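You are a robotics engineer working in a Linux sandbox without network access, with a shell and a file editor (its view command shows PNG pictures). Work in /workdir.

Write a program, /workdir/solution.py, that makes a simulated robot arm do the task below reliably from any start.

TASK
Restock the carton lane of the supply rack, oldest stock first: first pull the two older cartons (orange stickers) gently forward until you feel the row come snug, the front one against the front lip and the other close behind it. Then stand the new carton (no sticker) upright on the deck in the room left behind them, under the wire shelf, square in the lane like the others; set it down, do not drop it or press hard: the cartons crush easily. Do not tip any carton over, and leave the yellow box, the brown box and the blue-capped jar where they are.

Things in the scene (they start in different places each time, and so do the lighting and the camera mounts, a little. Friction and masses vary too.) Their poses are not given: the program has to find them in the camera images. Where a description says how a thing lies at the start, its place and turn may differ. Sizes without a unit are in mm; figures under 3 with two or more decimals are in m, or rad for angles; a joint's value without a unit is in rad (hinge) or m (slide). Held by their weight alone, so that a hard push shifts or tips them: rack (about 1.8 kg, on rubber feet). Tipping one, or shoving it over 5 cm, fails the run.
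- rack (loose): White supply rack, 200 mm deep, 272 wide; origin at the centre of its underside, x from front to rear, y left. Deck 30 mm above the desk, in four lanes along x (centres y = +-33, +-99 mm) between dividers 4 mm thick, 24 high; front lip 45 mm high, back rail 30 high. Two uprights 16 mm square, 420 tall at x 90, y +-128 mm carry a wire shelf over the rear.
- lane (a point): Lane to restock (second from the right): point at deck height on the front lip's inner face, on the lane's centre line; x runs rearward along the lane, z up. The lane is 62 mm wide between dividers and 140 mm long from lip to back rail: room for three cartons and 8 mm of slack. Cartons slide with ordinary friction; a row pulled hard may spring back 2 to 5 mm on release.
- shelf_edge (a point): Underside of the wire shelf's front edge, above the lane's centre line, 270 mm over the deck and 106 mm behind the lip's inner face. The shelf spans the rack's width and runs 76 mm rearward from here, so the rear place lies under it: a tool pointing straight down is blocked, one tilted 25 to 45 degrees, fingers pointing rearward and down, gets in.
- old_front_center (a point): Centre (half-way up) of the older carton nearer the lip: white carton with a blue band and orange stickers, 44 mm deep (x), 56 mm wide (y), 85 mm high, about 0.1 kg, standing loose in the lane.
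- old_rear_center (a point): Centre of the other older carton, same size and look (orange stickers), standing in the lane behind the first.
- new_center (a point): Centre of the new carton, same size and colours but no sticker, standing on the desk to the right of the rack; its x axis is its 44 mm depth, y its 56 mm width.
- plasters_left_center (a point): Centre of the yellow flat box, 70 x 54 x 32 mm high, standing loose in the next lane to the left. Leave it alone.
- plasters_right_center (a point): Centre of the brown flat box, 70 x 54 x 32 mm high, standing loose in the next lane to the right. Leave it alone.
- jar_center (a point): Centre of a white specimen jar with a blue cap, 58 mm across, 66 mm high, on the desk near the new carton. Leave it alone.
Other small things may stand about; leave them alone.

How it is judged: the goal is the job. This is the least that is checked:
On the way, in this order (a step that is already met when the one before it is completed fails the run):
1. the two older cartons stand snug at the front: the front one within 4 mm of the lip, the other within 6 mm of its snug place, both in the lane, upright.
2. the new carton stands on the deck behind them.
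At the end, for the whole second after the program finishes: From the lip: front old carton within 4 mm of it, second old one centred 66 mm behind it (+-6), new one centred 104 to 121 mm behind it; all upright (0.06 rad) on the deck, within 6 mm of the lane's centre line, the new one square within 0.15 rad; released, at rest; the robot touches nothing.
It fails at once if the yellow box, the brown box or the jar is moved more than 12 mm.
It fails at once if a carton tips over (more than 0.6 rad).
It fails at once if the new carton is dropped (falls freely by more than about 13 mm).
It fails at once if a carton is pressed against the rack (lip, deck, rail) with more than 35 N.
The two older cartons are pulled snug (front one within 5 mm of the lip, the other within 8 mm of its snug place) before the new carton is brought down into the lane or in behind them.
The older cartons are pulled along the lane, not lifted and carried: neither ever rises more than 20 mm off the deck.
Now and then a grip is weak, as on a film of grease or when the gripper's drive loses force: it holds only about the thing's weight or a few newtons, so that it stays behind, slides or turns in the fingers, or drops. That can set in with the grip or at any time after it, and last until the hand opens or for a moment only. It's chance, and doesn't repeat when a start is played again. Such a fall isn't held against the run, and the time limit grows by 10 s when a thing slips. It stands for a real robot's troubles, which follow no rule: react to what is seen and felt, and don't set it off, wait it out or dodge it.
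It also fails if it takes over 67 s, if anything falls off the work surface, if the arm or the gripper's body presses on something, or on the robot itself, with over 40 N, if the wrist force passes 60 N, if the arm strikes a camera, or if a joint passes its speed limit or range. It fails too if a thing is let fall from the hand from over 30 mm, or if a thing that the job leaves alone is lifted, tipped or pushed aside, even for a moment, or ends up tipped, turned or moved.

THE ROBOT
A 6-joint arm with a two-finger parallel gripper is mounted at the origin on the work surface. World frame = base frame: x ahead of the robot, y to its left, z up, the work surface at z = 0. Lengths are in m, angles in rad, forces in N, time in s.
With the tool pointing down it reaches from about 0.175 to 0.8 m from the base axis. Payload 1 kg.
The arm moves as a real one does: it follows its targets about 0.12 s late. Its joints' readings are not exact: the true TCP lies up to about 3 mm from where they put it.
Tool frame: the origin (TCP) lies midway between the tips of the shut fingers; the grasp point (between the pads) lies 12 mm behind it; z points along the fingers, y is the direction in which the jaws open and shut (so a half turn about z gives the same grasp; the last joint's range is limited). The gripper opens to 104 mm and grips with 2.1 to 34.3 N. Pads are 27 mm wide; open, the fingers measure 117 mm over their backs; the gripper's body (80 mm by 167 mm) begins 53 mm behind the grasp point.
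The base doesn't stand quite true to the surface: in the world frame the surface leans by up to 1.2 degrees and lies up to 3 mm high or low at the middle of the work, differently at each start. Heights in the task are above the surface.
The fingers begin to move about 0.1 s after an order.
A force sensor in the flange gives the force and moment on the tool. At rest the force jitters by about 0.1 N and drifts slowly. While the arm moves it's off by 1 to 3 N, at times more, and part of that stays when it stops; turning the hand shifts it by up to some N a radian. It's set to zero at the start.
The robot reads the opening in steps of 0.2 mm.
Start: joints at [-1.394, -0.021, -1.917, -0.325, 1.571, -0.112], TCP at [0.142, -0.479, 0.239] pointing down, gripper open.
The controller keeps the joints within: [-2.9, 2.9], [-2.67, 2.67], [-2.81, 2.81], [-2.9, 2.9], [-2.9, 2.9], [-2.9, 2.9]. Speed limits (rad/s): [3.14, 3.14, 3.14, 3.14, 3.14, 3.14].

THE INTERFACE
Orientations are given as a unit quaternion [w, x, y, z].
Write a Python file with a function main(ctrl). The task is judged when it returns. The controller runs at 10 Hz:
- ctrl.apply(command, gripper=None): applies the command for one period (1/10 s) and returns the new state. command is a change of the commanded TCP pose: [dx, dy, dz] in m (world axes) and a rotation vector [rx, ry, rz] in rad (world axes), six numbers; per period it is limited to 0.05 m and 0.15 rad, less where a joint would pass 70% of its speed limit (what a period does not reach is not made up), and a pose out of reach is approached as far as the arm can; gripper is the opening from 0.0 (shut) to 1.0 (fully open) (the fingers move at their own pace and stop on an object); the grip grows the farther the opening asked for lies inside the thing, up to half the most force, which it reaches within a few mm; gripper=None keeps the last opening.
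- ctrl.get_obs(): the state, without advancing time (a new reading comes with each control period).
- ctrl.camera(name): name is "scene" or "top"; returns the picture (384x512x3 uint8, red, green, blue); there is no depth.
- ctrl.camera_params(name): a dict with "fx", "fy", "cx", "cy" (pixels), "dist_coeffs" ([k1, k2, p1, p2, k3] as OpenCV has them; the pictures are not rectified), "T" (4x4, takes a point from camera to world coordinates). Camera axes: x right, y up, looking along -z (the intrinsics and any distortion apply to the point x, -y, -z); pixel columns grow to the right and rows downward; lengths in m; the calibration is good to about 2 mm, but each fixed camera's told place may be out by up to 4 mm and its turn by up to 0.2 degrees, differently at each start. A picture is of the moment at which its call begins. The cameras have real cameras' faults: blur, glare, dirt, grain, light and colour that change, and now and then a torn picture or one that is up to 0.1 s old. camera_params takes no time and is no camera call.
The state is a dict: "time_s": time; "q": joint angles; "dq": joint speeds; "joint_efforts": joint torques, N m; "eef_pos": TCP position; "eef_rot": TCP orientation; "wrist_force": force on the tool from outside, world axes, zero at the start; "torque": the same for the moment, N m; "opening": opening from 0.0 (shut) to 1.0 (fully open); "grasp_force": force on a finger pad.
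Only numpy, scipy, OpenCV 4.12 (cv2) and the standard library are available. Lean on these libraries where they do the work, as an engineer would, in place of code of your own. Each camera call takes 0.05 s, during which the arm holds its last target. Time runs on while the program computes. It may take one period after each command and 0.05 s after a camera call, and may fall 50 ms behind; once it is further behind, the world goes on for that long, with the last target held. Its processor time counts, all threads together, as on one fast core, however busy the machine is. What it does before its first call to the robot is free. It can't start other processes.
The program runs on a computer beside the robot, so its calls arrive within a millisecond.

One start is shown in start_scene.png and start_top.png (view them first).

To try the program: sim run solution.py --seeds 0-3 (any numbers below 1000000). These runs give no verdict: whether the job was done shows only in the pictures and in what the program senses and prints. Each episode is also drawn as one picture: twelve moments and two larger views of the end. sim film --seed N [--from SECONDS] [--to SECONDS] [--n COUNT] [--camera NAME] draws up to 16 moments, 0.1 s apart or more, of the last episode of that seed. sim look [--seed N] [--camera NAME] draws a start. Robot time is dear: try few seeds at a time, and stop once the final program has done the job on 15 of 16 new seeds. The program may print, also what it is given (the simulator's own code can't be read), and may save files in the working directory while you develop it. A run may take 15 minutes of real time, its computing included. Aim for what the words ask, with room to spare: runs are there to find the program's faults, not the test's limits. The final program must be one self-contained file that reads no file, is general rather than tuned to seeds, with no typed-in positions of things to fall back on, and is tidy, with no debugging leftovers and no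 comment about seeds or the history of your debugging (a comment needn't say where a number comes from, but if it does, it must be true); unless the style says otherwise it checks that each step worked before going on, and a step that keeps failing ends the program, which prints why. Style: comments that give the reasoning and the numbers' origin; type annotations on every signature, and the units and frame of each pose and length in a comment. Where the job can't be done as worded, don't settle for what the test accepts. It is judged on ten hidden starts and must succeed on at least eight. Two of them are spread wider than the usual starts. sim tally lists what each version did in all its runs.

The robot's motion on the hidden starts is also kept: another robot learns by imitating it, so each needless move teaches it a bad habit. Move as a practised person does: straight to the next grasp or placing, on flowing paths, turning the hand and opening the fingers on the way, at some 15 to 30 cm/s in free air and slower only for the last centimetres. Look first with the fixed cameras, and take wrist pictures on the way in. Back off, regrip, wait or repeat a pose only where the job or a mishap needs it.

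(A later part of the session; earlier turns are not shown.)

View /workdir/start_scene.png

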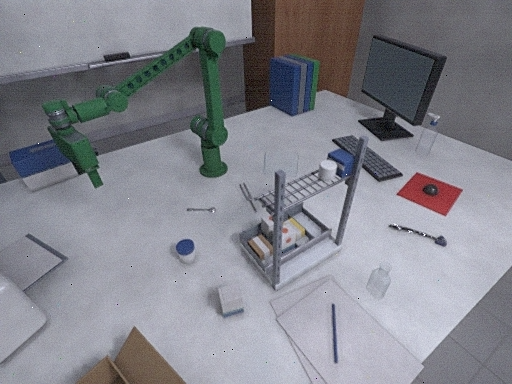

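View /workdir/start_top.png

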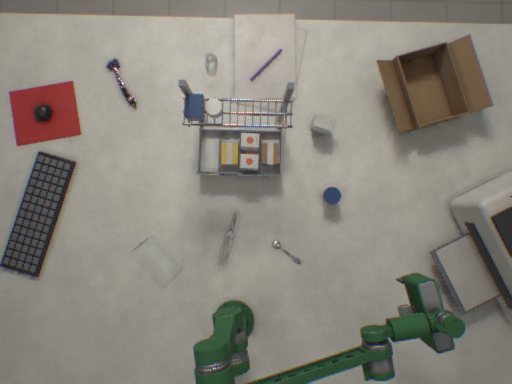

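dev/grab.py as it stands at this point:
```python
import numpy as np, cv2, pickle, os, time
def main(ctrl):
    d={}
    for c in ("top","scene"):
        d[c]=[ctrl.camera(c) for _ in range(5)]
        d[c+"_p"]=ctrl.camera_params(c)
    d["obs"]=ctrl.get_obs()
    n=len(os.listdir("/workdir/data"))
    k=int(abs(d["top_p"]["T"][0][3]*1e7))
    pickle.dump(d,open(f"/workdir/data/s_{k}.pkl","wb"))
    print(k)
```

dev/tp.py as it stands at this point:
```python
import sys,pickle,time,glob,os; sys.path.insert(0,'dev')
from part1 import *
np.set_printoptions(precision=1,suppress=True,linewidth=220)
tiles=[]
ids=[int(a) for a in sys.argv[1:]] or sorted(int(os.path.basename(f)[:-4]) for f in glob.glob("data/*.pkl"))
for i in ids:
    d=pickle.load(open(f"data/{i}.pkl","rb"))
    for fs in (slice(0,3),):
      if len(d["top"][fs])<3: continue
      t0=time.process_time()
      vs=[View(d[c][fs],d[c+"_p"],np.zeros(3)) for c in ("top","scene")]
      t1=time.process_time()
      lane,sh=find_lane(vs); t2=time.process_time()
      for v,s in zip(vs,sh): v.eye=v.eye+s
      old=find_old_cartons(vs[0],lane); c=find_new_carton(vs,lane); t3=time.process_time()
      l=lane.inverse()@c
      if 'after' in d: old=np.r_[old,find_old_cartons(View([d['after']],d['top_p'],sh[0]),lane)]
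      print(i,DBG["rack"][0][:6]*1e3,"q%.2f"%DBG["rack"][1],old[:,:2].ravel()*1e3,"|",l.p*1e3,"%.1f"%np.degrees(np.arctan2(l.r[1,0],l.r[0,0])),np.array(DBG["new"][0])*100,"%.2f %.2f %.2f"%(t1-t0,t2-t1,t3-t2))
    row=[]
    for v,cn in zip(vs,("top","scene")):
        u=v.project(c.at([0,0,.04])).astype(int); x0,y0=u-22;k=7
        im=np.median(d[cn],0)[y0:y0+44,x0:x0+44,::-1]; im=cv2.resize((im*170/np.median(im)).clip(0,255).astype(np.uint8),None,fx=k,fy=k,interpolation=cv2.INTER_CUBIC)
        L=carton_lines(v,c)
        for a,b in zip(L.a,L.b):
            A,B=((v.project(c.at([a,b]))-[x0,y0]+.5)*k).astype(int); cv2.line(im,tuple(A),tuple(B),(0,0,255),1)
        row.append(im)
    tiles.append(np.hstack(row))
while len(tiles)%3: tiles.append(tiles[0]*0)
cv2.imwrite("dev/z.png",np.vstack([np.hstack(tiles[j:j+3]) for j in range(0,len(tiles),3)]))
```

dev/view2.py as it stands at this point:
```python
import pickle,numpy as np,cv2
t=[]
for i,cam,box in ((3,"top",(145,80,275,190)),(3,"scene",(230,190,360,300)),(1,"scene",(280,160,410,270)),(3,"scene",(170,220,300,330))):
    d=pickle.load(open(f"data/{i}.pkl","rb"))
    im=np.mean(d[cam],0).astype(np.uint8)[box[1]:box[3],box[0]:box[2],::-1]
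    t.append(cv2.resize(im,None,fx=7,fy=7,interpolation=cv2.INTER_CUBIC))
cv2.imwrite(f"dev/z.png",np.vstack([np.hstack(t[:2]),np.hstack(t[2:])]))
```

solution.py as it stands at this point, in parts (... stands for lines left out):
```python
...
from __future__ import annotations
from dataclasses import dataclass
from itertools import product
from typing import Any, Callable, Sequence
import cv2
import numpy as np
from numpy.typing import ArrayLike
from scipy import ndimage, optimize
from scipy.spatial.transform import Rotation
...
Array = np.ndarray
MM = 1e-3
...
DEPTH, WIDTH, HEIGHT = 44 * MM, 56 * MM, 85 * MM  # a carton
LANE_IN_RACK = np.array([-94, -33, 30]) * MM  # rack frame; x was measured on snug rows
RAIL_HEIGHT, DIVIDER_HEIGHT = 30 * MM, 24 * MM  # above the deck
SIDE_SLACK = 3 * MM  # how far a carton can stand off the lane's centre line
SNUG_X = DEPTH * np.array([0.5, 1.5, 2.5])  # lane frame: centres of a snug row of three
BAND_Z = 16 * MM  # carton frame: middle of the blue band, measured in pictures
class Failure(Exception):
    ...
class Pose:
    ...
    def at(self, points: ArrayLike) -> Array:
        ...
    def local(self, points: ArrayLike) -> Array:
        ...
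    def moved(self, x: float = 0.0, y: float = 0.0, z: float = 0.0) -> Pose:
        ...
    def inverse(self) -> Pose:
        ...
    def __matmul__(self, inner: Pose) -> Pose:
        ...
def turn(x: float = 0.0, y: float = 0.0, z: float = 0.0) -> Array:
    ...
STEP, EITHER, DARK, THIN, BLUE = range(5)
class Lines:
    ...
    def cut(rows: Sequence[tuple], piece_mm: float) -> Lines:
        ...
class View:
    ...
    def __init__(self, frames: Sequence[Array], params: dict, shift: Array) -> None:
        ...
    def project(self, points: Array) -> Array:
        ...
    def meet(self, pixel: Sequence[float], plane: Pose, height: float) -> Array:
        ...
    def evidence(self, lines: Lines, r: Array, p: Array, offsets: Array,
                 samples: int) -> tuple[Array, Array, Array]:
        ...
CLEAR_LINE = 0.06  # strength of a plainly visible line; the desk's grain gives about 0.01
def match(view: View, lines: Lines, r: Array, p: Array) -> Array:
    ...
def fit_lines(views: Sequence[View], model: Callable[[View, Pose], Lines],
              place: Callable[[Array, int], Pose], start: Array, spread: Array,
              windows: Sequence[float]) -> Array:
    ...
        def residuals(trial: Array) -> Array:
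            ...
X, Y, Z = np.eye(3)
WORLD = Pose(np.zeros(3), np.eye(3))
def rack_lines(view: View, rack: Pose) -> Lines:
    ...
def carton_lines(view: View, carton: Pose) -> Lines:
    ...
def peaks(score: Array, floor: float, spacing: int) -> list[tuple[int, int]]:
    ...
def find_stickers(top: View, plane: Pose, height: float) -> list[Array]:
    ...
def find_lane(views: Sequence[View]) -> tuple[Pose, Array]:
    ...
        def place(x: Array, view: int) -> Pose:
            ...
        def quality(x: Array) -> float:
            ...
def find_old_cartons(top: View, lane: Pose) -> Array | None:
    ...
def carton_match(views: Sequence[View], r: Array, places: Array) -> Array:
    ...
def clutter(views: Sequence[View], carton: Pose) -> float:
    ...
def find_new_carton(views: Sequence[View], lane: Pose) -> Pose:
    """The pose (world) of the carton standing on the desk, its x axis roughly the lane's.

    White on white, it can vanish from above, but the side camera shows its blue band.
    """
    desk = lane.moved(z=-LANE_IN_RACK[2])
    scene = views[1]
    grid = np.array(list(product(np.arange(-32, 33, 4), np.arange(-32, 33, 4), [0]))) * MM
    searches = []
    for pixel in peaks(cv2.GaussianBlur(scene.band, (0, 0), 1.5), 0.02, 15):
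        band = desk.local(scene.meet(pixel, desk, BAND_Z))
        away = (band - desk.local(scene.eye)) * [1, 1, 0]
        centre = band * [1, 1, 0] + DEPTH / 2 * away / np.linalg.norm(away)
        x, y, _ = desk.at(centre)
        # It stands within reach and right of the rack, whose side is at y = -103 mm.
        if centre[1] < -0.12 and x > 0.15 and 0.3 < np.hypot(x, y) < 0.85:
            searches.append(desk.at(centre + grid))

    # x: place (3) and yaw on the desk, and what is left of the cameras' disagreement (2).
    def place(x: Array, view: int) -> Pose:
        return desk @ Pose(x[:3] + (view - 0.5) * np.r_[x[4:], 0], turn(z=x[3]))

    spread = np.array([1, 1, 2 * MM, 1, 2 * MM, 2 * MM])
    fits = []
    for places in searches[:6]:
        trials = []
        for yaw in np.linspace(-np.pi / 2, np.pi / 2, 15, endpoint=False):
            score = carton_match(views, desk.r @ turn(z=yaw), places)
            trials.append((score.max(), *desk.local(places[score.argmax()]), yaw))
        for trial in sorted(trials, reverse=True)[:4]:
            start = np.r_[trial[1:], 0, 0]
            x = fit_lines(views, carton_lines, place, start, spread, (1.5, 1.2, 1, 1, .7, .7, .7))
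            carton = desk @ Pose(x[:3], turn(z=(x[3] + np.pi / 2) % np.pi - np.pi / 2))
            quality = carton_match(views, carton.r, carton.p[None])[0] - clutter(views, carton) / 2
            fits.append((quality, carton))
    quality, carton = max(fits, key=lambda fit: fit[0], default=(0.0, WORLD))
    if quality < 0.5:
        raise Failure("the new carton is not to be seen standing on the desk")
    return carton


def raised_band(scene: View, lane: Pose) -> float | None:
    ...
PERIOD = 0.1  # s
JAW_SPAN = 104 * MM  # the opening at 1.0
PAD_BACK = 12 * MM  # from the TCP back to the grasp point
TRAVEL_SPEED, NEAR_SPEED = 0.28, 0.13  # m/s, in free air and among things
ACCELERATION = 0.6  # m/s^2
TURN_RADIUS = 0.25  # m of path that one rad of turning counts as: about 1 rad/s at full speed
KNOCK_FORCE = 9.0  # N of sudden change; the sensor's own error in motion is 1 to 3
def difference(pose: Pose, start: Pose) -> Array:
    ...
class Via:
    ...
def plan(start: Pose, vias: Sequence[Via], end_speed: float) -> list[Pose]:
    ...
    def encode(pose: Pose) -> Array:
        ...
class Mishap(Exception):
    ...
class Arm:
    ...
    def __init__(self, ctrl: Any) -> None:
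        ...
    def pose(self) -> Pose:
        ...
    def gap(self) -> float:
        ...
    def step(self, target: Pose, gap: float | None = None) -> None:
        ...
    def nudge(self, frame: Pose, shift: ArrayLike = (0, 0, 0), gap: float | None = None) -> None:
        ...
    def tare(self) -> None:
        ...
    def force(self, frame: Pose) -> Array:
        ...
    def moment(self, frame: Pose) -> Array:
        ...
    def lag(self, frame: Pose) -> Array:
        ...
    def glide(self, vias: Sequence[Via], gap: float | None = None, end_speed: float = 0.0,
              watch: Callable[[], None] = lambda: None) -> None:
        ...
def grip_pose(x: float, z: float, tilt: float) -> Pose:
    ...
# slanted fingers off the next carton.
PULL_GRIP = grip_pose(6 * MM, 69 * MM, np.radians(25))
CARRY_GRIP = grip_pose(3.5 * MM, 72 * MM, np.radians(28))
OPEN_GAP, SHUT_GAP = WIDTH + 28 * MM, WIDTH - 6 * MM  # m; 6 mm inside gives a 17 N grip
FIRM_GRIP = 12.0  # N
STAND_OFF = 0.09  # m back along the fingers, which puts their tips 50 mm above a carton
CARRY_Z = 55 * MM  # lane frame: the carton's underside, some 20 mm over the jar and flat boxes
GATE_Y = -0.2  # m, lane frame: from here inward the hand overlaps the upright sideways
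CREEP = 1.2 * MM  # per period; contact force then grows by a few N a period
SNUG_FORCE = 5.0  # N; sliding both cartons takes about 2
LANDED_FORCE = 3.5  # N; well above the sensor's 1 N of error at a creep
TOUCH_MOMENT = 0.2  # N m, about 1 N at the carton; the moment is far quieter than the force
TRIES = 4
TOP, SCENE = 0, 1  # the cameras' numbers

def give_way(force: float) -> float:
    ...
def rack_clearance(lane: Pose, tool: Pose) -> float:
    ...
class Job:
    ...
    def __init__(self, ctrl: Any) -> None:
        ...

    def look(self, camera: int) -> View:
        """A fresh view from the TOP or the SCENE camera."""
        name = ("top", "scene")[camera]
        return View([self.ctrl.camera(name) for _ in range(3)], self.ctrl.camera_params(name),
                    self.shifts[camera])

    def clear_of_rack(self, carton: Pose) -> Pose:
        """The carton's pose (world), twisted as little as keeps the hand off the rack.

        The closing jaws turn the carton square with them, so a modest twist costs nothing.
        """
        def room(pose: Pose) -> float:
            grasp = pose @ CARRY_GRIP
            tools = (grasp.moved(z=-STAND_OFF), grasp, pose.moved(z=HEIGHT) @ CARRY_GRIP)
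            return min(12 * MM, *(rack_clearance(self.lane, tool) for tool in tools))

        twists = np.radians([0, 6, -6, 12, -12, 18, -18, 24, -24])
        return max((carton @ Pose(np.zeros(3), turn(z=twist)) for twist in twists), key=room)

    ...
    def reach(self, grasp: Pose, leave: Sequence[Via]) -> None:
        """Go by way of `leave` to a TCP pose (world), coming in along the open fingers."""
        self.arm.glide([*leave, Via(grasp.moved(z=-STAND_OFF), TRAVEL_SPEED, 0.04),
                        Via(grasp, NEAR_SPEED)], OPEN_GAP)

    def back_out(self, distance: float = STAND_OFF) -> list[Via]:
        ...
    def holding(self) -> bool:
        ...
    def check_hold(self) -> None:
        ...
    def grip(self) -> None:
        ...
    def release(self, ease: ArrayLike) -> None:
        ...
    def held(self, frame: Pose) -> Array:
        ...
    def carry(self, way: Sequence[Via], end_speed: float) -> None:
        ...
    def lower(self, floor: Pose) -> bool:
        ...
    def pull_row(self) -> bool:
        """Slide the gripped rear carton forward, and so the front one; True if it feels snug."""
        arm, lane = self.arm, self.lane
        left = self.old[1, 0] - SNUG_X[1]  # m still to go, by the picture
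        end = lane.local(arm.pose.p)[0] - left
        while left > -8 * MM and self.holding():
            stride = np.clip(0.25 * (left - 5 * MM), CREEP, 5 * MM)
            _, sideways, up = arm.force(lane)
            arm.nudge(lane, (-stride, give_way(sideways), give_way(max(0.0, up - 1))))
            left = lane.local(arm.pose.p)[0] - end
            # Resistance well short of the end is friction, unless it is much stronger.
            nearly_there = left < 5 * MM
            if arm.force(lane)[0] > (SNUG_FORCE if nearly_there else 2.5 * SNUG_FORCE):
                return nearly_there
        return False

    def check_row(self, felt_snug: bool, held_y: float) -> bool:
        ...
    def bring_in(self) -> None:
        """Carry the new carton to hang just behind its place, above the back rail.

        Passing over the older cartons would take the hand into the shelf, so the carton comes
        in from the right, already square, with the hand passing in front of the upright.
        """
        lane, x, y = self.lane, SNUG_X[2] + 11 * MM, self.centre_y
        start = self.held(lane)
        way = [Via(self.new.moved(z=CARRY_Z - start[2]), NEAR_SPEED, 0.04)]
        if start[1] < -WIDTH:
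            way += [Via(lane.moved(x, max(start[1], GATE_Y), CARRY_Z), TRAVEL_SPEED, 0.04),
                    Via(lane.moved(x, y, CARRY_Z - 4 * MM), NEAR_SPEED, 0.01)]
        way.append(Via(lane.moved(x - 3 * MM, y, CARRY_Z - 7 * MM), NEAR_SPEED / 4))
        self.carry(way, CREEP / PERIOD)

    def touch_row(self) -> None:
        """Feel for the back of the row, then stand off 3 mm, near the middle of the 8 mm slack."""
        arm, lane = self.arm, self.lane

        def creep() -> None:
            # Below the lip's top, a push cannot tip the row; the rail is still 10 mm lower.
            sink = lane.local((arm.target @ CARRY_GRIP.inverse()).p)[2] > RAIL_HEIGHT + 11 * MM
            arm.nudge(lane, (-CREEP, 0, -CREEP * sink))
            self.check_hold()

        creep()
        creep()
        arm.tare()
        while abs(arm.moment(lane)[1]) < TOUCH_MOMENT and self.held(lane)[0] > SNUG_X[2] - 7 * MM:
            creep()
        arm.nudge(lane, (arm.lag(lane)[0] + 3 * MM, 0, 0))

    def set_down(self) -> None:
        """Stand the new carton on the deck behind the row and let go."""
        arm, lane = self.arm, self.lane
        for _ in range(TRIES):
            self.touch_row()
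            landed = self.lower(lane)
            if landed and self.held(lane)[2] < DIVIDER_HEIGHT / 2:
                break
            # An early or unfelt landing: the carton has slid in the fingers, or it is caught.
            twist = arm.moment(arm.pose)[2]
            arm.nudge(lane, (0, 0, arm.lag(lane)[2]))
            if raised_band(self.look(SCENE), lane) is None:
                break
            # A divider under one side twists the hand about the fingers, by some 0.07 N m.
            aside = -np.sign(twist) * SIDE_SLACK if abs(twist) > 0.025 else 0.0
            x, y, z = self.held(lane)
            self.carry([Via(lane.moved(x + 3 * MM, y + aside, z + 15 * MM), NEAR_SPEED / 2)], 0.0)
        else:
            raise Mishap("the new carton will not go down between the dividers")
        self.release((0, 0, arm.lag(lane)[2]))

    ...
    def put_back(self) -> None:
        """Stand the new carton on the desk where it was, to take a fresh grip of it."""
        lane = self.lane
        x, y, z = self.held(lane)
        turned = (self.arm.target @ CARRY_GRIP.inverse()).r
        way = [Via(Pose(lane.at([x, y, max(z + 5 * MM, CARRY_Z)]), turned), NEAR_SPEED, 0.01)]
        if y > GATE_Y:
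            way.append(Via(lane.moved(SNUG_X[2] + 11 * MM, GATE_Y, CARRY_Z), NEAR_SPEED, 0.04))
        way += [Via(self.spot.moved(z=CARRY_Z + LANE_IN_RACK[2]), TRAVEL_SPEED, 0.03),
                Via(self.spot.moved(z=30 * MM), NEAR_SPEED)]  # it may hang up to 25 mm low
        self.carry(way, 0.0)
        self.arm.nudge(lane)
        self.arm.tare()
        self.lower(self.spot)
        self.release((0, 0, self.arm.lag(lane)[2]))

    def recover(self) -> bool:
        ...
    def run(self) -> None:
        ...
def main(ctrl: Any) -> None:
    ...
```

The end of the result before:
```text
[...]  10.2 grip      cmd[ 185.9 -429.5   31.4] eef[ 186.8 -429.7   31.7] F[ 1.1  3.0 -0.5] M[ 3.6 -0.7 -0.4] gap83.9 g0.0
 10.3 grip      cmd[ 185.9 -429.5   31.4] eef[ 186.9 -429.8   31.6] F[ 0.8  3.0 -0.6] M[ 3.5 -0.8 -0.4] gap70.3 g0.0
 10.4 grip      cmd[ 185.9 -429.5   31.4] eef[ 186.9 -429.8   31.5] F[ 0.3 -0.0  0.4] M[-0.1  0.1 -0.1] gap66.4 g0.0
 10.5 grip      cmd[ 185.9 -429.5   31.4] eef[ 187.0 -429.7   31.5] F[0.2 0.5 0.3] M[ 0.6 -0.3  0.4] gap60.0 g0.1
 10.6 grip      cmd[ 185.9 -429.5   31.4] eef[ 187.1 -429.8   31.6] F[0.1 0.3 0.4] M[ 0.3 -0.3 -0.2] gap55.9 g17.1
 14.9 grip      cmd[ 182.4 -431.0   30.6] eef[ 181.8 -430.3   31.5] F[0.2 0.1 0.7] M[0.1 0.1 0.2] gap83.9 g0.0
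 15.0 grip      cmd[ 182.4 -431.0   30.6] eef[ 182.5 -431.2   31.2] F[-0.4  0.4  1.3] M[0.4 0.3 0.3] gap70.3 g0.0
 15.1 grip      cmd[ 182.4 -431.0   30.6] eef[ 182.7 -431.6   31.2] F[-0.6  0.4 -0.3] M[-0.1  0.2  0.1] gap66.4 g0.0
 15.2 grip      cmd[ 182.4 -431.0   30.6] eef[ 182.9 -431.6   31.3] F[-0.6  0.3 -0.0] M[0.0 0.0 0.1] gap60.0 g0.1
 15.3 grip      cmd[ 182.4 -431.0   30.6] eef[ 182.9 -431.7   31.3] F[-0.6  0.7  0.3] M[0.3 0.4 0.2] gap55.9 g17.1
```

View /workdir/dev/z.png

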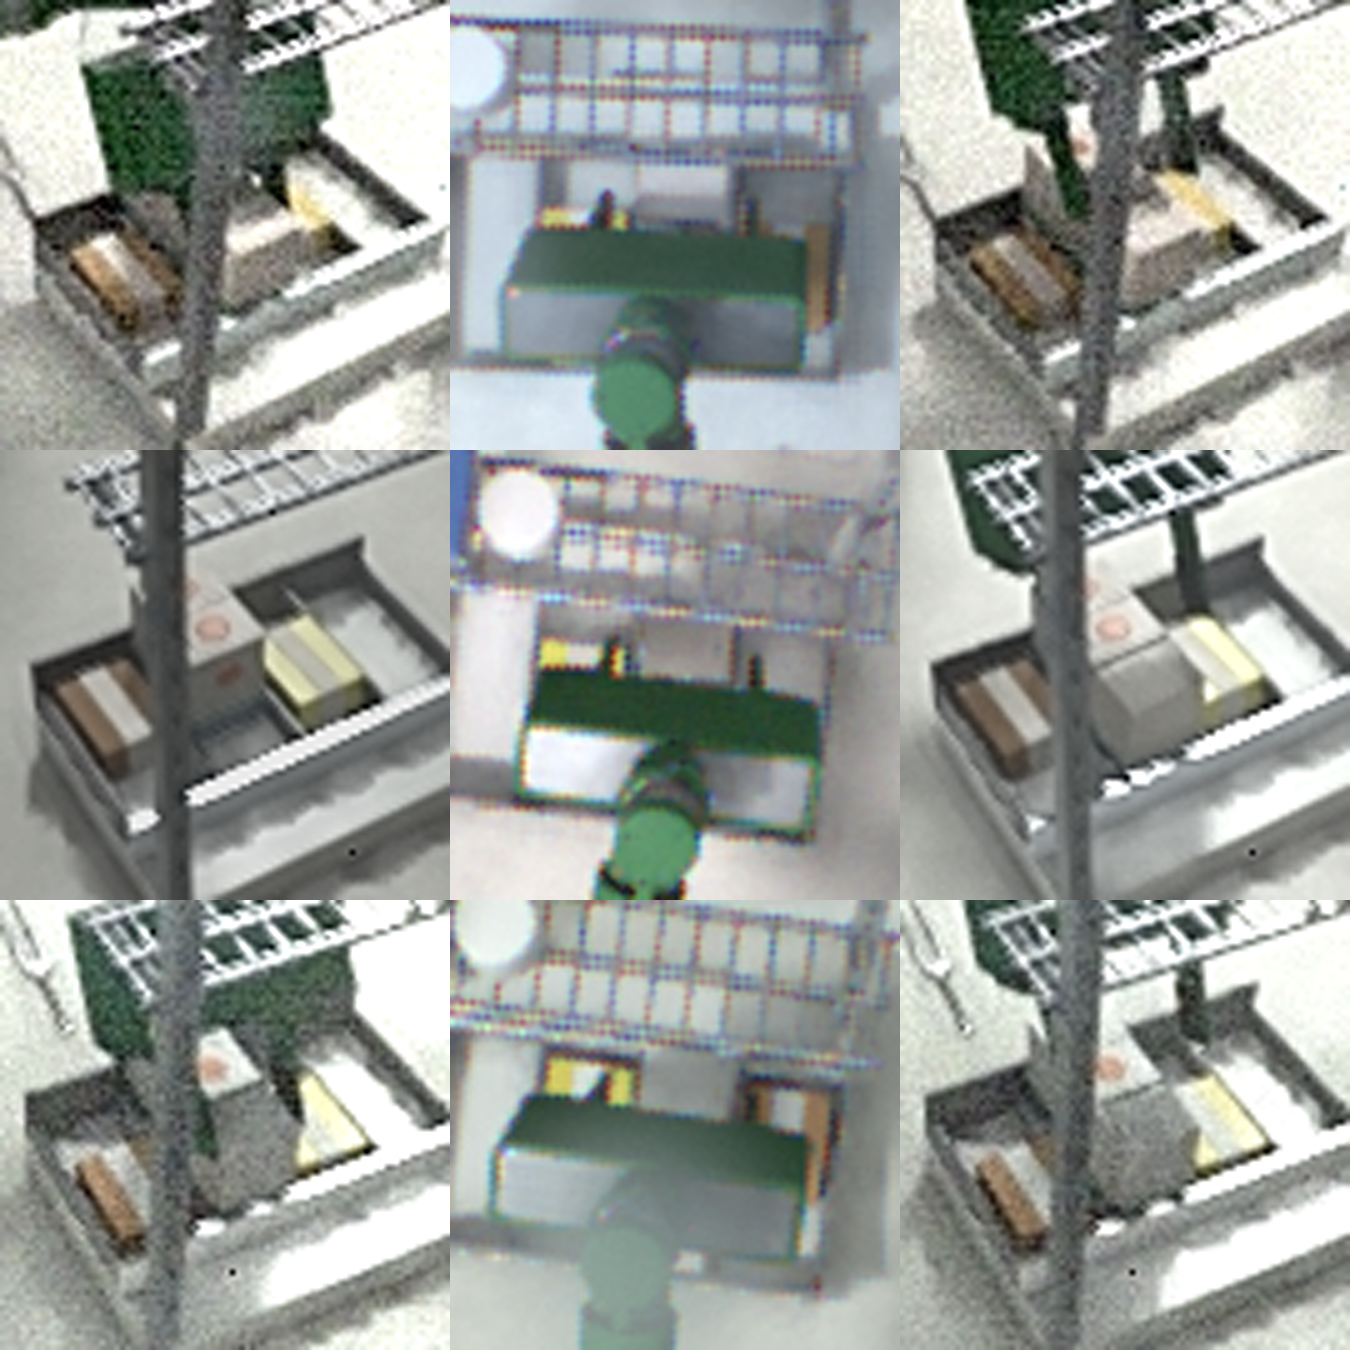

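```bash
cd /workdir; python3 - <<'E'
s=open('solution.py').read()
old=s[s.index("            # A divider under one side"):s.index("            x, y, z = self.held(lane)\n            self.carry([Via")+len("            x, y, z = self.held(lane)\n")]
new='''            x, y, z = self.held(lane)
            if not landed or z > RAIL_HEIGHT + 6 * MM:
                raise Mishap("the new carton has slipped in the fingers")
            # A divider under one side twists the hand about the fingers, by some 0.07 N m.
            aside = -np.sign(twist) * SIDE_SLACK if abs(twist) > 0.025 else 0.0
'''
s=s.replace(old,new); open('solution.py','w').write(s)
E
sed -i 's/range(5)/range(3)/' dev/grab.py
sim run dev/grab.py --seeds 30-59 | grep -E "^seed|^    [0-9]" | paste - - | awk '{gsub(":","",$2); print "mv data/s_"$NF".pkl data/"$2".pkl"}' | sh
cat > dev/t6.py <<'E'
import sys,pickle,glob,os,time; sys.path.insert(0,'.')
import solution as S
from solution import *
np.set_printoptions(precision=1,suppress=True,linewidth=220)
D=np.array([[0,0,1],[0,-1,0],[1,0,0.]])
def fk(q):
    a=turn(z=q[0]); a2,a3,a4=q[1],q[1]-q[2],q[1]-q[2]+q[3]
    R=a@turn(y=a4)@turn(z=q[4]-np.pi/2)@turn(x=q[5])@D
    return Pose(.208*Z+a@(.0558*Y+.3523*turn(y=a2)@Z+.3626*turn(y=a3)@Z+.1605*turn(y=a4)@Z)+.2058*R[:,2],R)
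q0=np.array([-1.394,-0.021,-1.917,-0.325,1.571,-0.112])
class C:
    def __init__(s,d): s.d=d; s.n={"top":0,"scene":0}; s.p=fk(q0); s.q=q0.copy(); s.Q=[]; s.P=[]
    def get_obs(s): return dict(eef_pos=s.p.p,eef_rot=np.roll(Rotation.from_matrix(s.p.r).as_quat(),1),wrist_force=np.zeros(3),torque=np.zeros(3),opening=56/104)
    def camera(s,n): s.n[n]+=1; return s.d[n][s.n[n]%3]
    def camera_params(s,n): return s.d[n+"_p"]
def glide(arm,vias,gap=None,end_speed=0,watch=None):
    c=arm.ctrl
    for p in plan(arm.target,vias,end_speed):
        for _ in range(3):
            f=lambda q:difference(fk(q),p); c.q=c.q-np.linalg.solve(optimize.approx_fprime(c.q,f,1e-6),f(c.q))
        c.Q.append(c.q); c.P.append(p); c.p=arm.target=p
    arm.state=c.get_obs()
Arm.glide=glide
tiles=[]
for i in sorted(int(os.path.basename(f)[:-4]) for f in glob.glob("data/*.pkl")):
    if len(sys.argv)>1 and i<int(sys.argv[1]): continue
    d=pickle.load(open(f"data/{i}.pkl","rb")); c=C(d)
    try: j=Job(c)
    except Failure as e: print(i,e); continue
    vs=[j.look(0),j.look(1)]; raw=find_new_carton(vs,j.lane); rk=j.lane.moved(*-LANE_IN_RACK)
    j.reach(j.lane.moved(*j.old[1,:2])@PULL_GRIP,[]); j.arm.glide([Via(j.lane.moved(.066)@PULL_GRIP,.05)]); j.reach(j.new@CARRY_GRIP,j.back_out()); j.bring_in(); j.arm.glide([Via(j.lane.moved(.114)@CARRY_GRIP,.05)]); j.arm.glide(j.back_out())
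    Q=np.array(c.Q)
    print(i,rk.p[:2]*1e3,int(np.degrees(difference(j.lane,WORLD)[5])),"rq",np.array([match(v,rack_lines(v,rk),rk.r,rk.p[None])[0] for v in vs]).round(2)*100,j.old[:,:2].ravel()*1e3,j.lane.local(j.new.p)[:2]*1e3,int(np.degrees(difference(raw,j.lane)[5])),"cq %.2f"%(carton_match(vs,raw.r,raw.p[None])[0]-clutter(vs,raw)/2),"tw",round(np.degrees(difference(j.new,raw)[5])),"clr %.0f"%(1e3*min(rack_clearance(j.lane,p) for p in c.P)),"q3 %.2f"%Q[:,2].min(),"qmax %.2f"%abs(Q[:,[0,1,3,4,5]]).max(),"dq %.1f"%(abs(np.diff(Q,axis=0)).max()*10))
    if i>=30:
      row=[]
      for v,cn in zip(vs,("top","scene")):
        x0,y0=v.project(raw.at([0,0,.04])).astype(int)-22;k=4
        im=np.median(d[cn],0)[y0:y0+44,x0:x0+44,::-1]; im=cv2.resize((im*170/np.median(im)).clip(0,255).astype(np.uint8),None,fx=k,fy=k,interpolation=cv2.INTER_CUBIC)
        L=carton_lines(v,raw)
        for a,b in zip(L.a,L.b):
            A,B=((v.project(raw.at([a,b]))-[x0,y0]+.5)*k).astype(int); cv2.line(im,tuple(A),tuple(B),(0,0,255),1)
        row.append(im)
      tiles.append(np.hstack(row))
while len(tiles)%5: tiles.append(tiles[0]*0)
cv2.imwrite("dev/z.png",np.vstack([np.hstack(tiles[j:j+5]) for j in range(0,len(tiles),5)]))
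E
OPENBLAS_NUM_THREADS=1 python3 dev/t6.py
```

View /workdir/dev/z.png

```text
0 [577.3  20.5] -8 rq [89. 91.] [ 43.1   0.7 105.4   1.5] [  25.8 -392.2] -8 cq 0.86 tw 0 clr 5 q3 -2.37 qmax 1.86 dq 0.7
1 [586.6 260.9] 10 rq [87. 91.] [ 31.1  -0.6 101.8  -1.2] [-129.8 -534. ] -27 cq 0.88 tw 0 clr 5 q3 -2.47 qmax 1.79 dq 0.7
2 [577.7  48.1] -6 rq [85. 89.] [39.2  0.1 99.2 -0.2] [  20.7 -245.4] 1 cq 0.75 tw 0 clr 6 q3 -2.43 qmax 1.84 dq 0.7
3 [584.5 115.4] 3 rq [80. 82.] [ 30.8  -0.4 109.7  -1.3] [ 143.4 -279.5] -17 cq 0.85 tw 0 clr 4 q3 -2.42 qmax 1.75 dq 0.6
4 [587.6  29.3] -6 rq [73. 88.] [ 37.1  -0.1 109.8  -0.1] [ 132.  -389.6] -52 cq 0.85 tw 0 clr 5 q3 -2.35 qmax 1.71 dq 0.6
5 [511.3  94.7] -3 rq [88. 92.] [30.1  0.  93.3  1.2] [ 179.  -423.5] -41 cq 0.80 tw 0 clr 5 q3 -2.53 qmax 1.74 dq 0.7
6 [552.5  83.5] 0 rq [80. 87.] [ 41.8   1.  105.1  -1.1] [ -46.6 -305.2] -24 cq 0.77 tw 0 clr 5 q3 -2.55 qmax 1.77 dq 0.7
7 [615.3  75.2] -4 rq [93. 84.] [ 34.8   0.5 111.5   0.1] [-113.3 -310.6] -30 cq 0.80 tw 0 clr 5 q3 -2.61 qmax 1.89 dq 0.8
8 [602.4 247.3] 7 rq [83. 75.] [40.6 -0.4 92.3 -0.9] [-201.4 -557.5] -48 cq 0.71 tw 0 clr 5 q3 -2.51 qmax 1.71 dq 0.7
9 [517.3 -35.2] 6 rq [78. 92.] [41.   0.6 92.9  0.1] [ 146.9 -185. ] 0 cq 0.85 tw 24 clr 5 q3 -2.41 qmax 2.01 dq 0.9
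10 [541.3 -26.3] -5 rq [79. 92.] [ 35.8  -0.4 100.2   1.3] [ 137.3 -295.6] 0 cq 0.89 tw 0 clr 5 q3 -2.39 qmax 1.86 dq 0.6
11 [518.  191.4] -7 rq [70. 70.] [ 31.6   1.4 113.2   0.5] [ 224.8 -569.8] -36 cq 0.82 tw 0 clr 4 q3 -2.54 qmax 1.64 dq 0.8
20 [588.9 137.7] 1 rq [93. 79.] [ 37.3  -1.8 109.6  -0.5] [-130.2 -340.8] -48 cq 0.72 tw 0 clr 6 q3 -2.65 qmax 1.93 dq 0.8
21 [596.8  85. ] -6 rq [92. 83.] [ 39.5   0.7 115.4   0.2] [ -87. -333.] -49 cq 0.70 tw 0 clr 5 q3 -2.58 qmax 1.80 dq 0.7
22 [634.1 111.8] 4 rq [88. 82.] [37.   0.8 93.9 -0.6] [ 104.7 -284.1] -30 cq 0.78 tw 0 clr 5 q3 -2.36 qmax 1.72 dq 0.7
23 [574.5  49.4] -6 rq [65. 84.] [ 39.7   0.4 109.1  -0. ] [ -17.8 -267.8] 1 cq 0.86 tw 0 clr 5 q3 -2.52 qmax 1.87 dq 0.8
24 [500.6 141.9] 1 rq [73. 87.] [ 36.6   0.  108.2   0.9] [ 130.6 -497.4] -53 cq 0.84 tw 0 clr 5 q3 -2.55 qmax 1.74 dq 0.7
25 [541.1 -71.5] -1 rq [60. 76.] [28.4 -1.8 94.6 -1.4] [ 189.7 -225.5] -11 cq 0.82 tw 0 clr -11 q3 -2.36 qmax 1.83 dq 0.7
30 [503.3 160.8] 3 rq [84. 62.] [ 43.3   0.7 102.8   0.1] [ 112.4 -543.2] -7 cq 0.67 tw 0 clr 5 q3 -2.56 qmax 1.91 dq 0.7
31 [581.9  71. ] 0 rq [79. 83.] [ 37.3  -1.4 112.3  -0.6] [ 166.8 -285.5] -13 cq 0.85 tw 0 clr 4 q3 -2.39 qmax 1.77 dq 0.6
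32 [568.1 117.6] -2 rq [65. 85.] [ 39.5   0.6 111.1   0.3] [ -20.1 -403.2] -22 cq 0.66 tw 0 clr 5 q3 -2.47 qmax 1.75 dq 0.7
33 [565.5 155.8] -3 rq [72. 89.] [35.6 -0.9 94.1 -0.2] [ -89.9 -536.2] -52 cq 0.85 tw 0 clr 5 q3 -2.55 qmax 1.71 dq 0.7
34 [528.2 242.7] 4 rq [74. 50.] [ 36.8  -0.2 104.    0.5] [ 140.7 -569.4] -37 cq 0.78 tw 0 clr 5 q3 -2.54 qmax 1.66 dq 0.8
35 [541.3  -3.8] 10 rq [83. 87.] [ 28.1  -0.9 108.8   0.7] [ -83.3 -196.6] -48 cq 0.83 tw 0 clr 6 q3 -2.53 qmax 1.87 dq 0.7
36 [592.   97.7] 0 rq [87. 70.] [39.3 -0.6 98.2 -0.7] [ 172.8 -333.3] -12 cq 0.75 tw 0 clr 5 q3 -2.40 qmax 1.71 dq 0.6
37 [521.   77.3] 5 rq [87. 92.] [34.6  0.  96.5 -0.4] [ -81.5 -437. ] -26 cq 0.86 tw 0 clr 5 q3 -2.52 qmax 1.85 dq 0.7
38 [634.6  54.4] 3 rq [85. 72.] [ 43.6  -1.9 102.   -0.8] [  96.4 -251.7] -18 cq 0.69 tw 0 clr 5 q3 -2.33 qmax 1.75 dq 0.6
39 [554.2 164.7] -2 rq [70. 69.] [ 37.7   0.3 113.5   0.3] [ 214.2 -369.2] -20 cq 0.59 tw 0 clr -0 q3 -2.48 qmax 1.68 dq 0.7
40 [514.3  64.8] -7 rq [91. 95.] [ 39.4   0.4 105.    0.7] [ 177.4 -293.8] -27 cq 0.75 tw 0 clr -3 q3 -2.49 qmax 1.69 dq 0.7
41 [644.4 226.8] 7 rq [82. 71.] [ 42.9  -0.6 100.   -0.3] [  38.6 -448.8] -29 cq 0.77 tw 0 clr 5 q3 -2.40 qmax 1.66 dq 0.7
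42 [576.6  12.4] 5 rq [72. 70.] [30.6  0.8 95.4 -0.5] [ 101.7 -245.6] -2 cq 0.81 tw 0 clr 5 q3 -2.36 qmax 1.87 dq 0.6
43 [584.4 -53.1] 8 rq [95. 91.] [ 37.6  -0.6 101.2   0.2] [ 115.  -189.7] -14 cq 0.83 tw 18 clr 5 q3 -2.29 qmax 1.92 dq 0.6
44 [567.7  71.2] 10 rq [74. 87.] [ 30.9   1.  107.7   0.1] [ 117.6 -295.8] -34 cq 0.74 tw 0 clr 5 q3 -2.41 qmax 1.81 dq 0.7
45 [572.3 209.5] 7 rq [89. 94.] [34.2  0.3 98.8 -0.3] [-232.3 -487.3] -71 cq 0.67 tw 0 clr 6 q3 -2.62 qmax 1.80 dq 0.7
46 [594.7  93.3] 3 rq [86. 87.] [ 41.6  -0.5 101.    0.5] [  91.3 -390. ] -43 cq 0.85 tw 0 clr 5 q3 -2.40 qmax 1.73 dq 0.6
47 [566.5 168.9] -6 rq [79. 85.] [ 47.1  -1.2 107.   -1.1] [ 220.4 -454.9] -43 cq 0.83 tw 0 clr -9 q3 -2.47 qmax 1.64 dq 0.7
48 [634.3 164.3] 5 rq [85. 94.] [ 39.5   0.5 110.3  -1. ] [ 116.5 -340. ] -12 cq 0.77 tw 0 clr 5 q3 -2.38 qmax 1.70 dq 0.6
49 [612.5 115.3] 3 rq [85. 92.] [ 39.5  -1.  104.2  -0.9] [ -67.5 -363.3] -44 cq 0.78 tw 0 clr 5 q3 -2.38 qmax 1.75 dq 0.6
50 [625.8  26.3] 11 rq [82. 78.] [30.2 -0.  98.5 -0.9] [-132.8 -336.7] -58 cq 0.77 tw 0 clr 6 q3 -2.29 qmax 1.84 dq 0.5
51 [562.2  11.5] -4 rq [75. 88.] [ 41.1   0.3 101.3   0.7] [ 156.4 -250.7] -19 cq 0.85 tw 0 clr 4 q3 -2.40 qmax 1.75 dq 0.6
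52 [539.  146.1] -8 rq [83. 70.] [38.3  0.8 98.4  0.5] [  65.9 -475.5] -23 cq 0.74 tw 0 clr 5 q3 -2.51 qmax 1.71 dq 0.7
53 [576.5  15.3] 10 rq [77. 80.] [ 31.1  -0.9 115.2  -0.5] [ 118.2 -285.2] -17 cq 0.81 tw 0 clr 5 q3 -2.32 qmax 1.84 dq 0.5
54 [552.5 214. ] 2 rq [85. 81.] [ 27.5  -1.4 111.1   0.4] [ 116.6 -543.2] -39 cq 0.86 tw 0 clr 5 q3 -2.49 qmax 1.66 dq 0.7
55 [606.   88.9] -3 rq [74. 92.] [34.7  1.1 91.6  0.1] [ 105.2 -248.1] -19 cq 0.79 tw 0 clr 5 q3 -2.39 qmax 1.67 dq 0.6
56 [543.2  33.4] 5 rq [63. 91.] [ 36.1  -0.5 104.3  -0.5] [ -43.4 -287.9] -26 cq 0.90 tw 0 clr 6 q3 -2.45 qmax 1.81 dq 0.6
57 [613.8 121.1] -1 rq [80. 92.] [33.  -1.  96.4 -0.2] [ 129.9 -321.2] -8 cq 0.78 tw 0 clr 5 q3 -2.40 qmax 1.72 dq 0.6
58 [648.2 227.7] -4 rq [73. 70.] [ 40.7  -0.4 102.    1. ] [-159.6 -578.4] -37 cq 0.74 tw 0 clr 5 q3 -2.55 qmax 1.75 dq 0.7
59 [572.7  78.8] -1 rq [83. 88.] [32.2 -1.  95.2  0.5] [ 152.7 -360.8] 6 cq 0.80 tw 0 clr 5 q3 -2.43 qmax 1.89 dq 0.6
```

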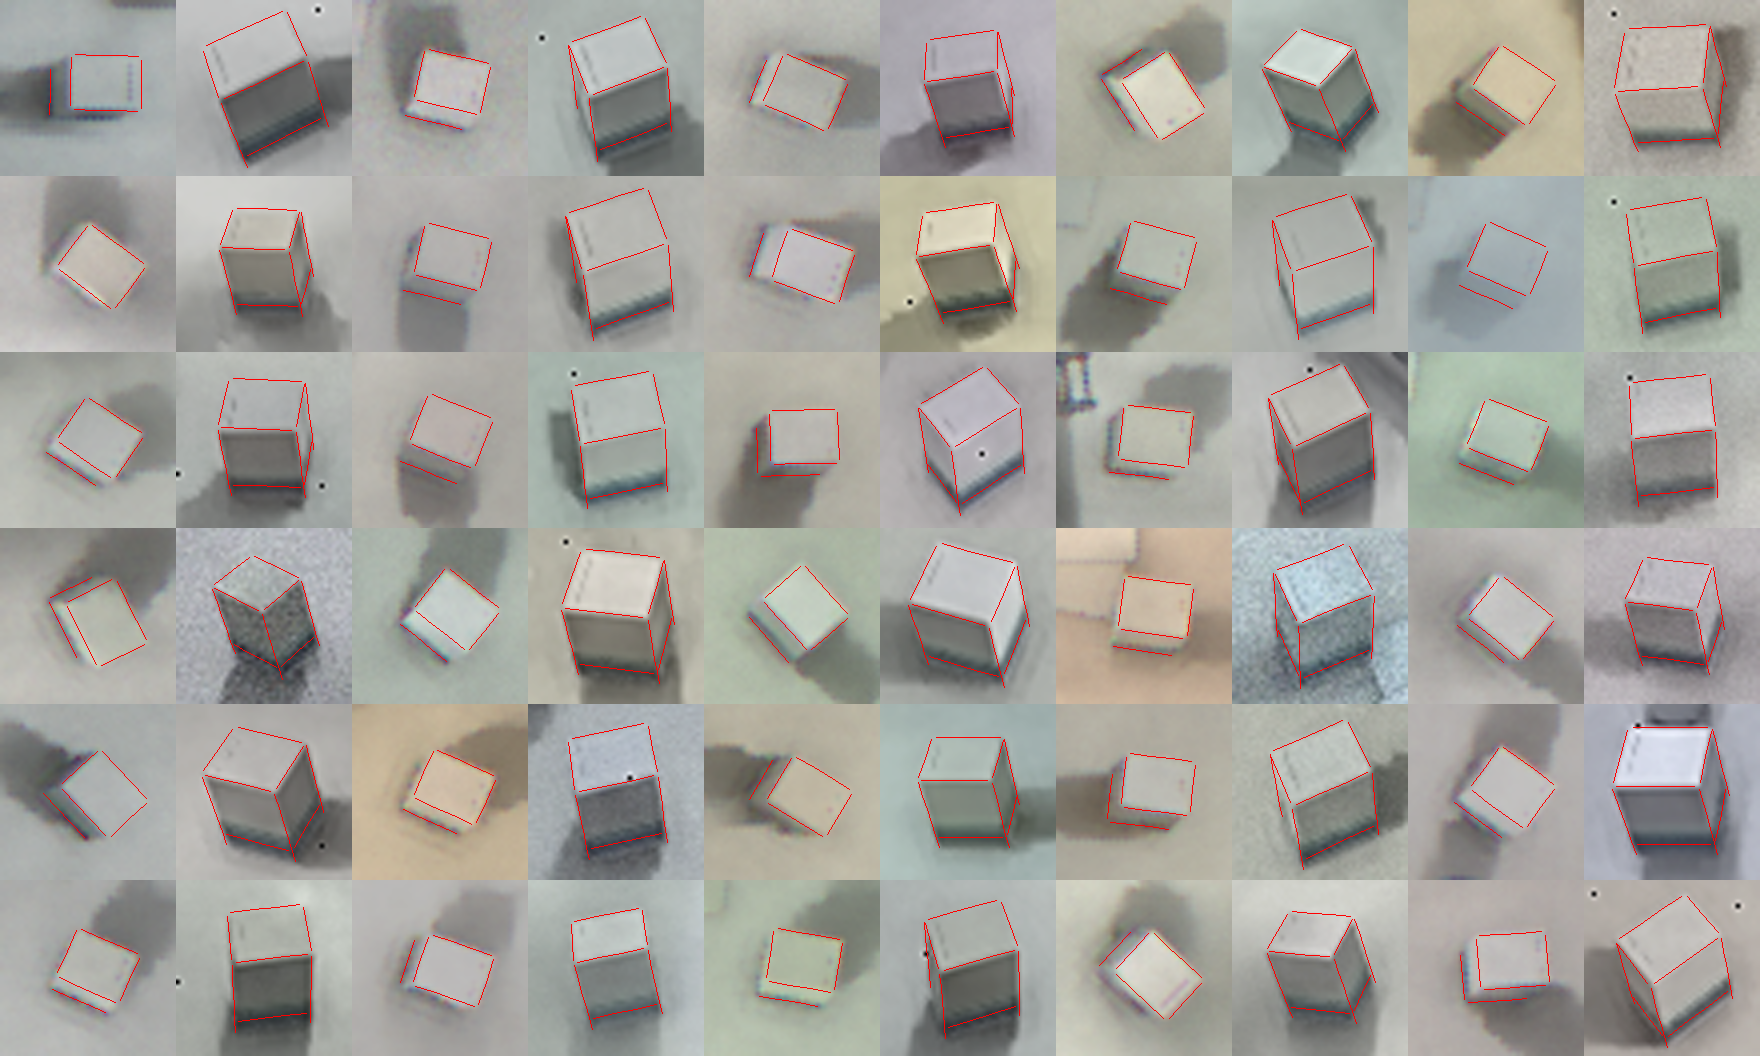

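```bash
cd /workdir; python3 - <<'E'
s=open('solution.py').read()
def rep(a,b):
    global s
    assert s.count(a)==1,(s.count(a),a); s=s.replace(a,b)
rep('''            carton = desk @ Pose(x[:3], turn(z=(x[3] + np.pi / 2) % np.pi - np.pi / 2))
''','''            carton = desk @ Pose(x[:3], turn(z=x[3]))
            if carton.r[:, 0] @ carton.p < 0:
                carton = carton @ Pose(np.zeros(3), turn(z=np.pi))
''')
rep("standing on the desk, its x axis roughly the lane's.","standing on the desk, its x axis away from the robot.")
rep('''GATE_Y = -0.2  # m, lane frame: from here inward the hand overlaps the upright sideways
''','''ENTRY_X = SNUG_X[2] + 11 * MM  # lane frame: the line along which the new carton comes in
GATE_Y = -0.2  # m, lane frame: from here inward the hand overlaps the upright sideways
ENOUGH_ROOM = 4 * MM  # by rack_clearance, whose shapes are already on the large side
''')
rep('''            tools = (grasp.moved(z=-STAND_OFF), grasp, pose.moved(z=HEIGHT) @ CARRY_GRIP)
            return min(12 * MM, *(''','''            tools = (grasp.moved(z=-STAND_OFF), grasp, self.lifted(pose) @ CARRY_GRIP)
            return min(ENOUGH_ROOM, *(''')
rep('''    def clear_of_rack(self''','''    def lifted(self, carton: Pose) -> Pose:
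        """A carton's pose (world) raised to carrying height, and forward if it stands far back."""
        x, y, _ = self.lane.local(carton.p)
        return Pose(self.lane.at([np.clip(ENTRY_X, x - 35 * MM, x), y, CARRY_Z]), carton.r)

    def clear_of_rack(self''')
rep('''        self.arm.glide([*leave, Via(grasp.moved(z=-STAND_OFF), TRAVEL_SPEED, 0.04),
                        Via(grasp, NEAR_SPEED)], OPEN_GAP)
''','''        arm, lane = self.arm, self.lane
        approach = [Via(grasp.moved(z=-STAND_OFF), TRAVEL_SPEED, 0.04), Via(grasp, NEAR_SPEED)]
        path = plan(arm.target, [*leave, *approach], 0.0)
        if min(rack_clearance(lane, pose) for pose in path) < ENOUGH_ROOM:
            # Curve round the front of the upright and the shelf's corner.
            start, end = (leave[-1].pose if leave else arm.target), approach[0].pose
            here, there = lane.local([start.p, end.p])
            gate = lane.at([min(here[0], there[0]) + 0.02, GATE_Y, (here[2] + there[2]) / 2])
            halfway = turn(*difference(end, start)[3:] / 2) @ start.r
            if min(here[1], there[1]) < GATE_Y < max(here[1], there[1]):
                approach.insert(0, Via(Pose(gate, halfway), TRAVEL_SPEED, 0.08))
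        arm.glide([*leave, *approach], OPEN_GAP)
''')
rep("lane, x, y = self.lane, SNUG_X[2] + 11 * MM, self.centre_y","lane, x, y = self.lane, ENTRY_X, self.centre_y")
rep("Via(self.new.moved(z=CARRY_Z - start[2]), NEAR_SPEED, 0.04)","Via(self.lifted(self.new), NEAR_SPEED, 0.04)")
rep("lane.moved(SNUG_X[2] + 11 * MM, GATE_Y, CARRY_Z)","lane.moved(ENTRY_X, GATE_Y, CARRY_Z)")
rep("Via(self.spot.moved(z=CARRY_Z + LANE_IN_RACK[2]), TRAVEL_SPEED, 0.03)","Via(self.lifted(self.spot), TRAVEL_SPEED, 0.03)")
open('solution.py','w').write(s)
t=open('dev/t6.py').read()
t=t.replace("import solution as S\nfrom solution import *","exec(open('solution.py').read().replace('    quality, carton = max(fits','    FITS[:] = fits\\n    quality, carton = max(fits')); FITS=[]")
t=t.replace('"tw",','"other %.2f"%max([q for q,f in FITS if np.linalg.norm(f.p-raw.p)>.06]+[0]),"near %.2f"%max([q for q,f in FITS if np.linalg.norm(f.p-raw.p)<.06 and (np.linalg.norm(f.p-raw.p)>.004 or abs(difference(f,raw)[5])>.3)]+[0]),"tw",')
open('dev/t6.py','w').write(t)
E
OPENBLAS_NUM_THREADS=1 python3 dev/t6.py | sed -E 's/ \[.*\] \[/ [/'
```

```text
0 [  25.8 -392.2] -8 cq 0.86 other 0.52 near 0.00 tw 0 clr 5 q3 -2.37 qmax 1.86 dq 0.7
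1 [-129.8 -534. ] -27 cq 0.88 other 0.58 near 0.00 tw 0 clr 5 q3 -2.47 qmax 1.79 dq 0.7
2 [  20.7 -245.4] 1 cq 0.75 other 0.29 near 0.00 tw 0 clr 6 q3 -2.43 qmax 1.84 dq 0.7
3 [ 143.4 -279.5] -17 cq 0.85 other 0.39 near 0.00 tw 0 clr 5 q3 -2.42 qmax 1.75 dq 0.6
4 [ 132.  -389.6] -52 cq 0.85 other 0.49 near 0.68 tw 0 clr 5 q3 -2.35 qmax 1.71 dq 0.6
5 [ 179.  -423.5] -41 cq 0.80 other 0.39 near 0.54 tw 0 clr 5 q3 -2.53 qmax 1.74 dq 0.7
6 [ -46.6 -305.2] -24 cq 0.77 other 0.55 near 0.53 tw 0 clr 5 q3 -2.55 qmax 1.77 dq 0.7
7 [-113.3 -310.6] -30 cq 0.80 other 0.55 near 0.00 tw 0 clr 5 q3 -2.61 qmax 1.89 dq 0.8
8 [-201.4 -557.5] -48 cq 0.71 other 0.50 near 0.00 tw 0 clr 5 q3 -2.51 qmax 1.71 dq 0.7
9 [ 146.9 -185. ] 0 cq 0.85 other 0.40 near 0.00 tw 0 clr 5 q3 -2.41 qmax 1.88 dq 0.6
10 [ 137.3 -295.6] 0 cq 0.89 other 0.38 near 0.00 tw 0 clr 5 q3 -2.39 qmax 1.86 dq 0.6
11 [ 224.8 -569.8] -36 cq 0.82 other 0.36 near 0.65 tw 0 clr 5 q3 -2.54 qmax 1.64 dq 0.8
20 [-130.2 -340.8] -48 cq 0.72 other 0.29 near 0.00 tw 0 clr 6 q3 -2.65 qmax 1.93 dq 0.8
21 [ -87. -333.] -49 cq 0.70 other 0.32 near 0.00 tw 0 clr 5 q3 -2.58 qmax 1.80 dq 0.7
22 [ 104.7 -284.1] -30 cq 0.78 other 0.33 near 0.00 tw 0 clr 5 q3 -2.36 qmax 1.72 dq 0.7
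23 [ -17.8 -267.8] 1 cq 0.86 other 0.54 near 0.00 tw 0 clr 5 q3 -2.52 qmax 1.87 dq 0.8
24 [ 130.6 -497.4] -53 cq 0.84 other 0.31 near 0.56 tw 0 clr 5 q3 -2.55 qmax 1.74 dq 0.7
25 [ 189.7 -225.5] -11 cq 0.82 other 0.30 near 0.53 tw 0 clr 2 q3 -2.36 qmax 1.83 dq 0.6
30 [ 112.4 -543.2] -7 cq 0.67 other 0.36 near 0.55 tw 0 clr 5 q3 -2.56 qmax 1.91 dq 0.7
31 [ 166.8 -285.5] -13 cq 0.85 other 0.26 near 0.56 tw 0 clr 5 q3 -2.39 qmax 1.77 dq 0.6
32 [ -20.1 -403.2] -22 cq 0.66 other 0.57 near 0.50 tw 0 clr 5 q3 -2.47 qmax 1.75 dq 0.7
33 [ -89.9 -536.2] -52 cq 0.85 other 0.33 near 0.00 tw 0 clr 5 q3 -2.55 qmax 1.71 dq 0.7
34 [ 140.7 -569.4] -37 cq 0.78 other 0.35 near 0.58 tw 0 clr 5 q3 -2.54 qmax 1.66 dq 0.8
35 [ -83.3 -196.6] -48 cq 0.83 other 0.28 near 0.00 tw 0 clr 6 q3 -2.53 qmax 1.87 dq 0.7
36 [ 172.8 -333.3] -12 cq 0.75 other 0.44 near 0.00 tw 0 clr 5 q3 -2.40 qmax 1.72 dq 0.6
37 [ -81.5 -437. ] -26 cq 0.86 other 0.36 near 0.36 tw 0 clr 5 q3 -2.52 qmax 1.85 dq 0.7
38 [  96.4 -251.7] -18 cq 0.69 other 0.33 near 0.00 tw 0 clr 5 q3 -2.33 qmax 1.75 dq 0.6
39 [ 214.2 -369.2] -20 cq 0.59 other 0.41 near 0.00 tw 0 clr 5 q3 -2.48 qmax 1.68 dq 0.7
40 [ 177.4 -293.8] -27 cq 0.75 other 0.33 near 0.00 tw 0 clr 4 q3 -2.49 qmax 1.69 dq 0.7
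41 [  38.6 -448.8] -29 cq 0.77 other 0.47 near 0.42 tw 0 clr 5 q3 -2.40 qmax 1.66 dq 0.7
42 [ 101.7 -245.6] -2 cq 0.81 other 0.37 near 0.00 tw 0 clr 5 q3 -2.36 qmax 1.87 dq 0.6
43 [ 115.  -189.7] -14 cq 0.83 other 0.24 near 0.00 tw 12 clr 5 q3 -2.29 qmax 1.87 dq 0.6
44 [ 117.6 -295.8] -34 cq 0.74 other 0.41 near 0.00 tw 0 clr 5 q3 -2.41 qmax 1.81 dq 0.7
45 [-232.3 -487.3] -71 cq 0.67 other 0.35 near 0.64 tw 0 clr 6 q3 -2.62 qmax 1.80 dq 0.7
46 [  91.3 -390. ] -43 cq 0.85 other 0.53 near 0.00 tw 0 clr 5 q3 -2.40 qmax 1.73 dq 0.6
47 [ 220.4 -454.9] -43 cq 0.83 other 0.33 near 0.64 tw 0 clr 4 q3 -2.47 qmax 1.64 dq 0.7
48 [ 116.5 -340. ] -12 cq 0.77 other 0.40 near 0.00 tw 0 clr 5 q3 -2.38 qmax 1.70 dq 0.6
49 [ -67.5 -363.3] -44 cq 0.78 other 0.34 near 0.00 tw 0 clr 5 q3 -2.38 qmax 1.75 dq 0.6
50 [-132.8 -336.7] -58 cq 0.77 other 0.57 near 0.66 tw 0 clr 6 q3 -2.29 qmax 1.84 dq 0.5
51 [ 156.4 -250.7] -19 cq 0.85 other 0.32 near 0.50 tw 0 clr 4 q3 -2.40 qmax 1.75 dq 0.6
52 [  65.9 -475.5] -23 cq 0.74 other 0.28 near 0.00 tw 0 clr 5 q3 -2.51 qmax 1.71 dq 0.7
53 [ 118.2 -285.2] -17 cq 0.81 other 0.36 near 0.00 tw 0 clr 5 q3 -2.32 qmax 1.84 dq 0.5
54 [ 116.6 -543.2] -39 cq 0.86 other 0.55 near 0.00 tw 0 clr 5 q3 -2.49 qmax 1.66 dq 0.7
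55 [ 105.2 -248.1] -19 cq 0.79 other 0.31 near 0.00 tw 0 clr 5 q3 -2.39 qmax 1.67 dq 0.6
56 [ -43.4 -287.9] -26 cq 0.90 other 0.27 near 0.00 tw 0 clr 6 q3 -2.45 qmax 1.81 dq 0.6
57 [ 129.9 -321.2] -8 cq 0.78 other 0.32 near 0.00 tw 0 clr 5 q3 -2.40 qmax 1.72 dq 0.6
58 [-159.6 -578.4] -37 cq 0.74 other 0.37 near 0.00 tw 0 clr 5 q3 -2.55 qmax 1.75 dq 0.7
59 [ 152.7 -360.8] 6 cq 0.80 other 0.36 near 0.00 tw 0 clr 5 q3 -2.43 qmax 1.89 dq 0.6
```

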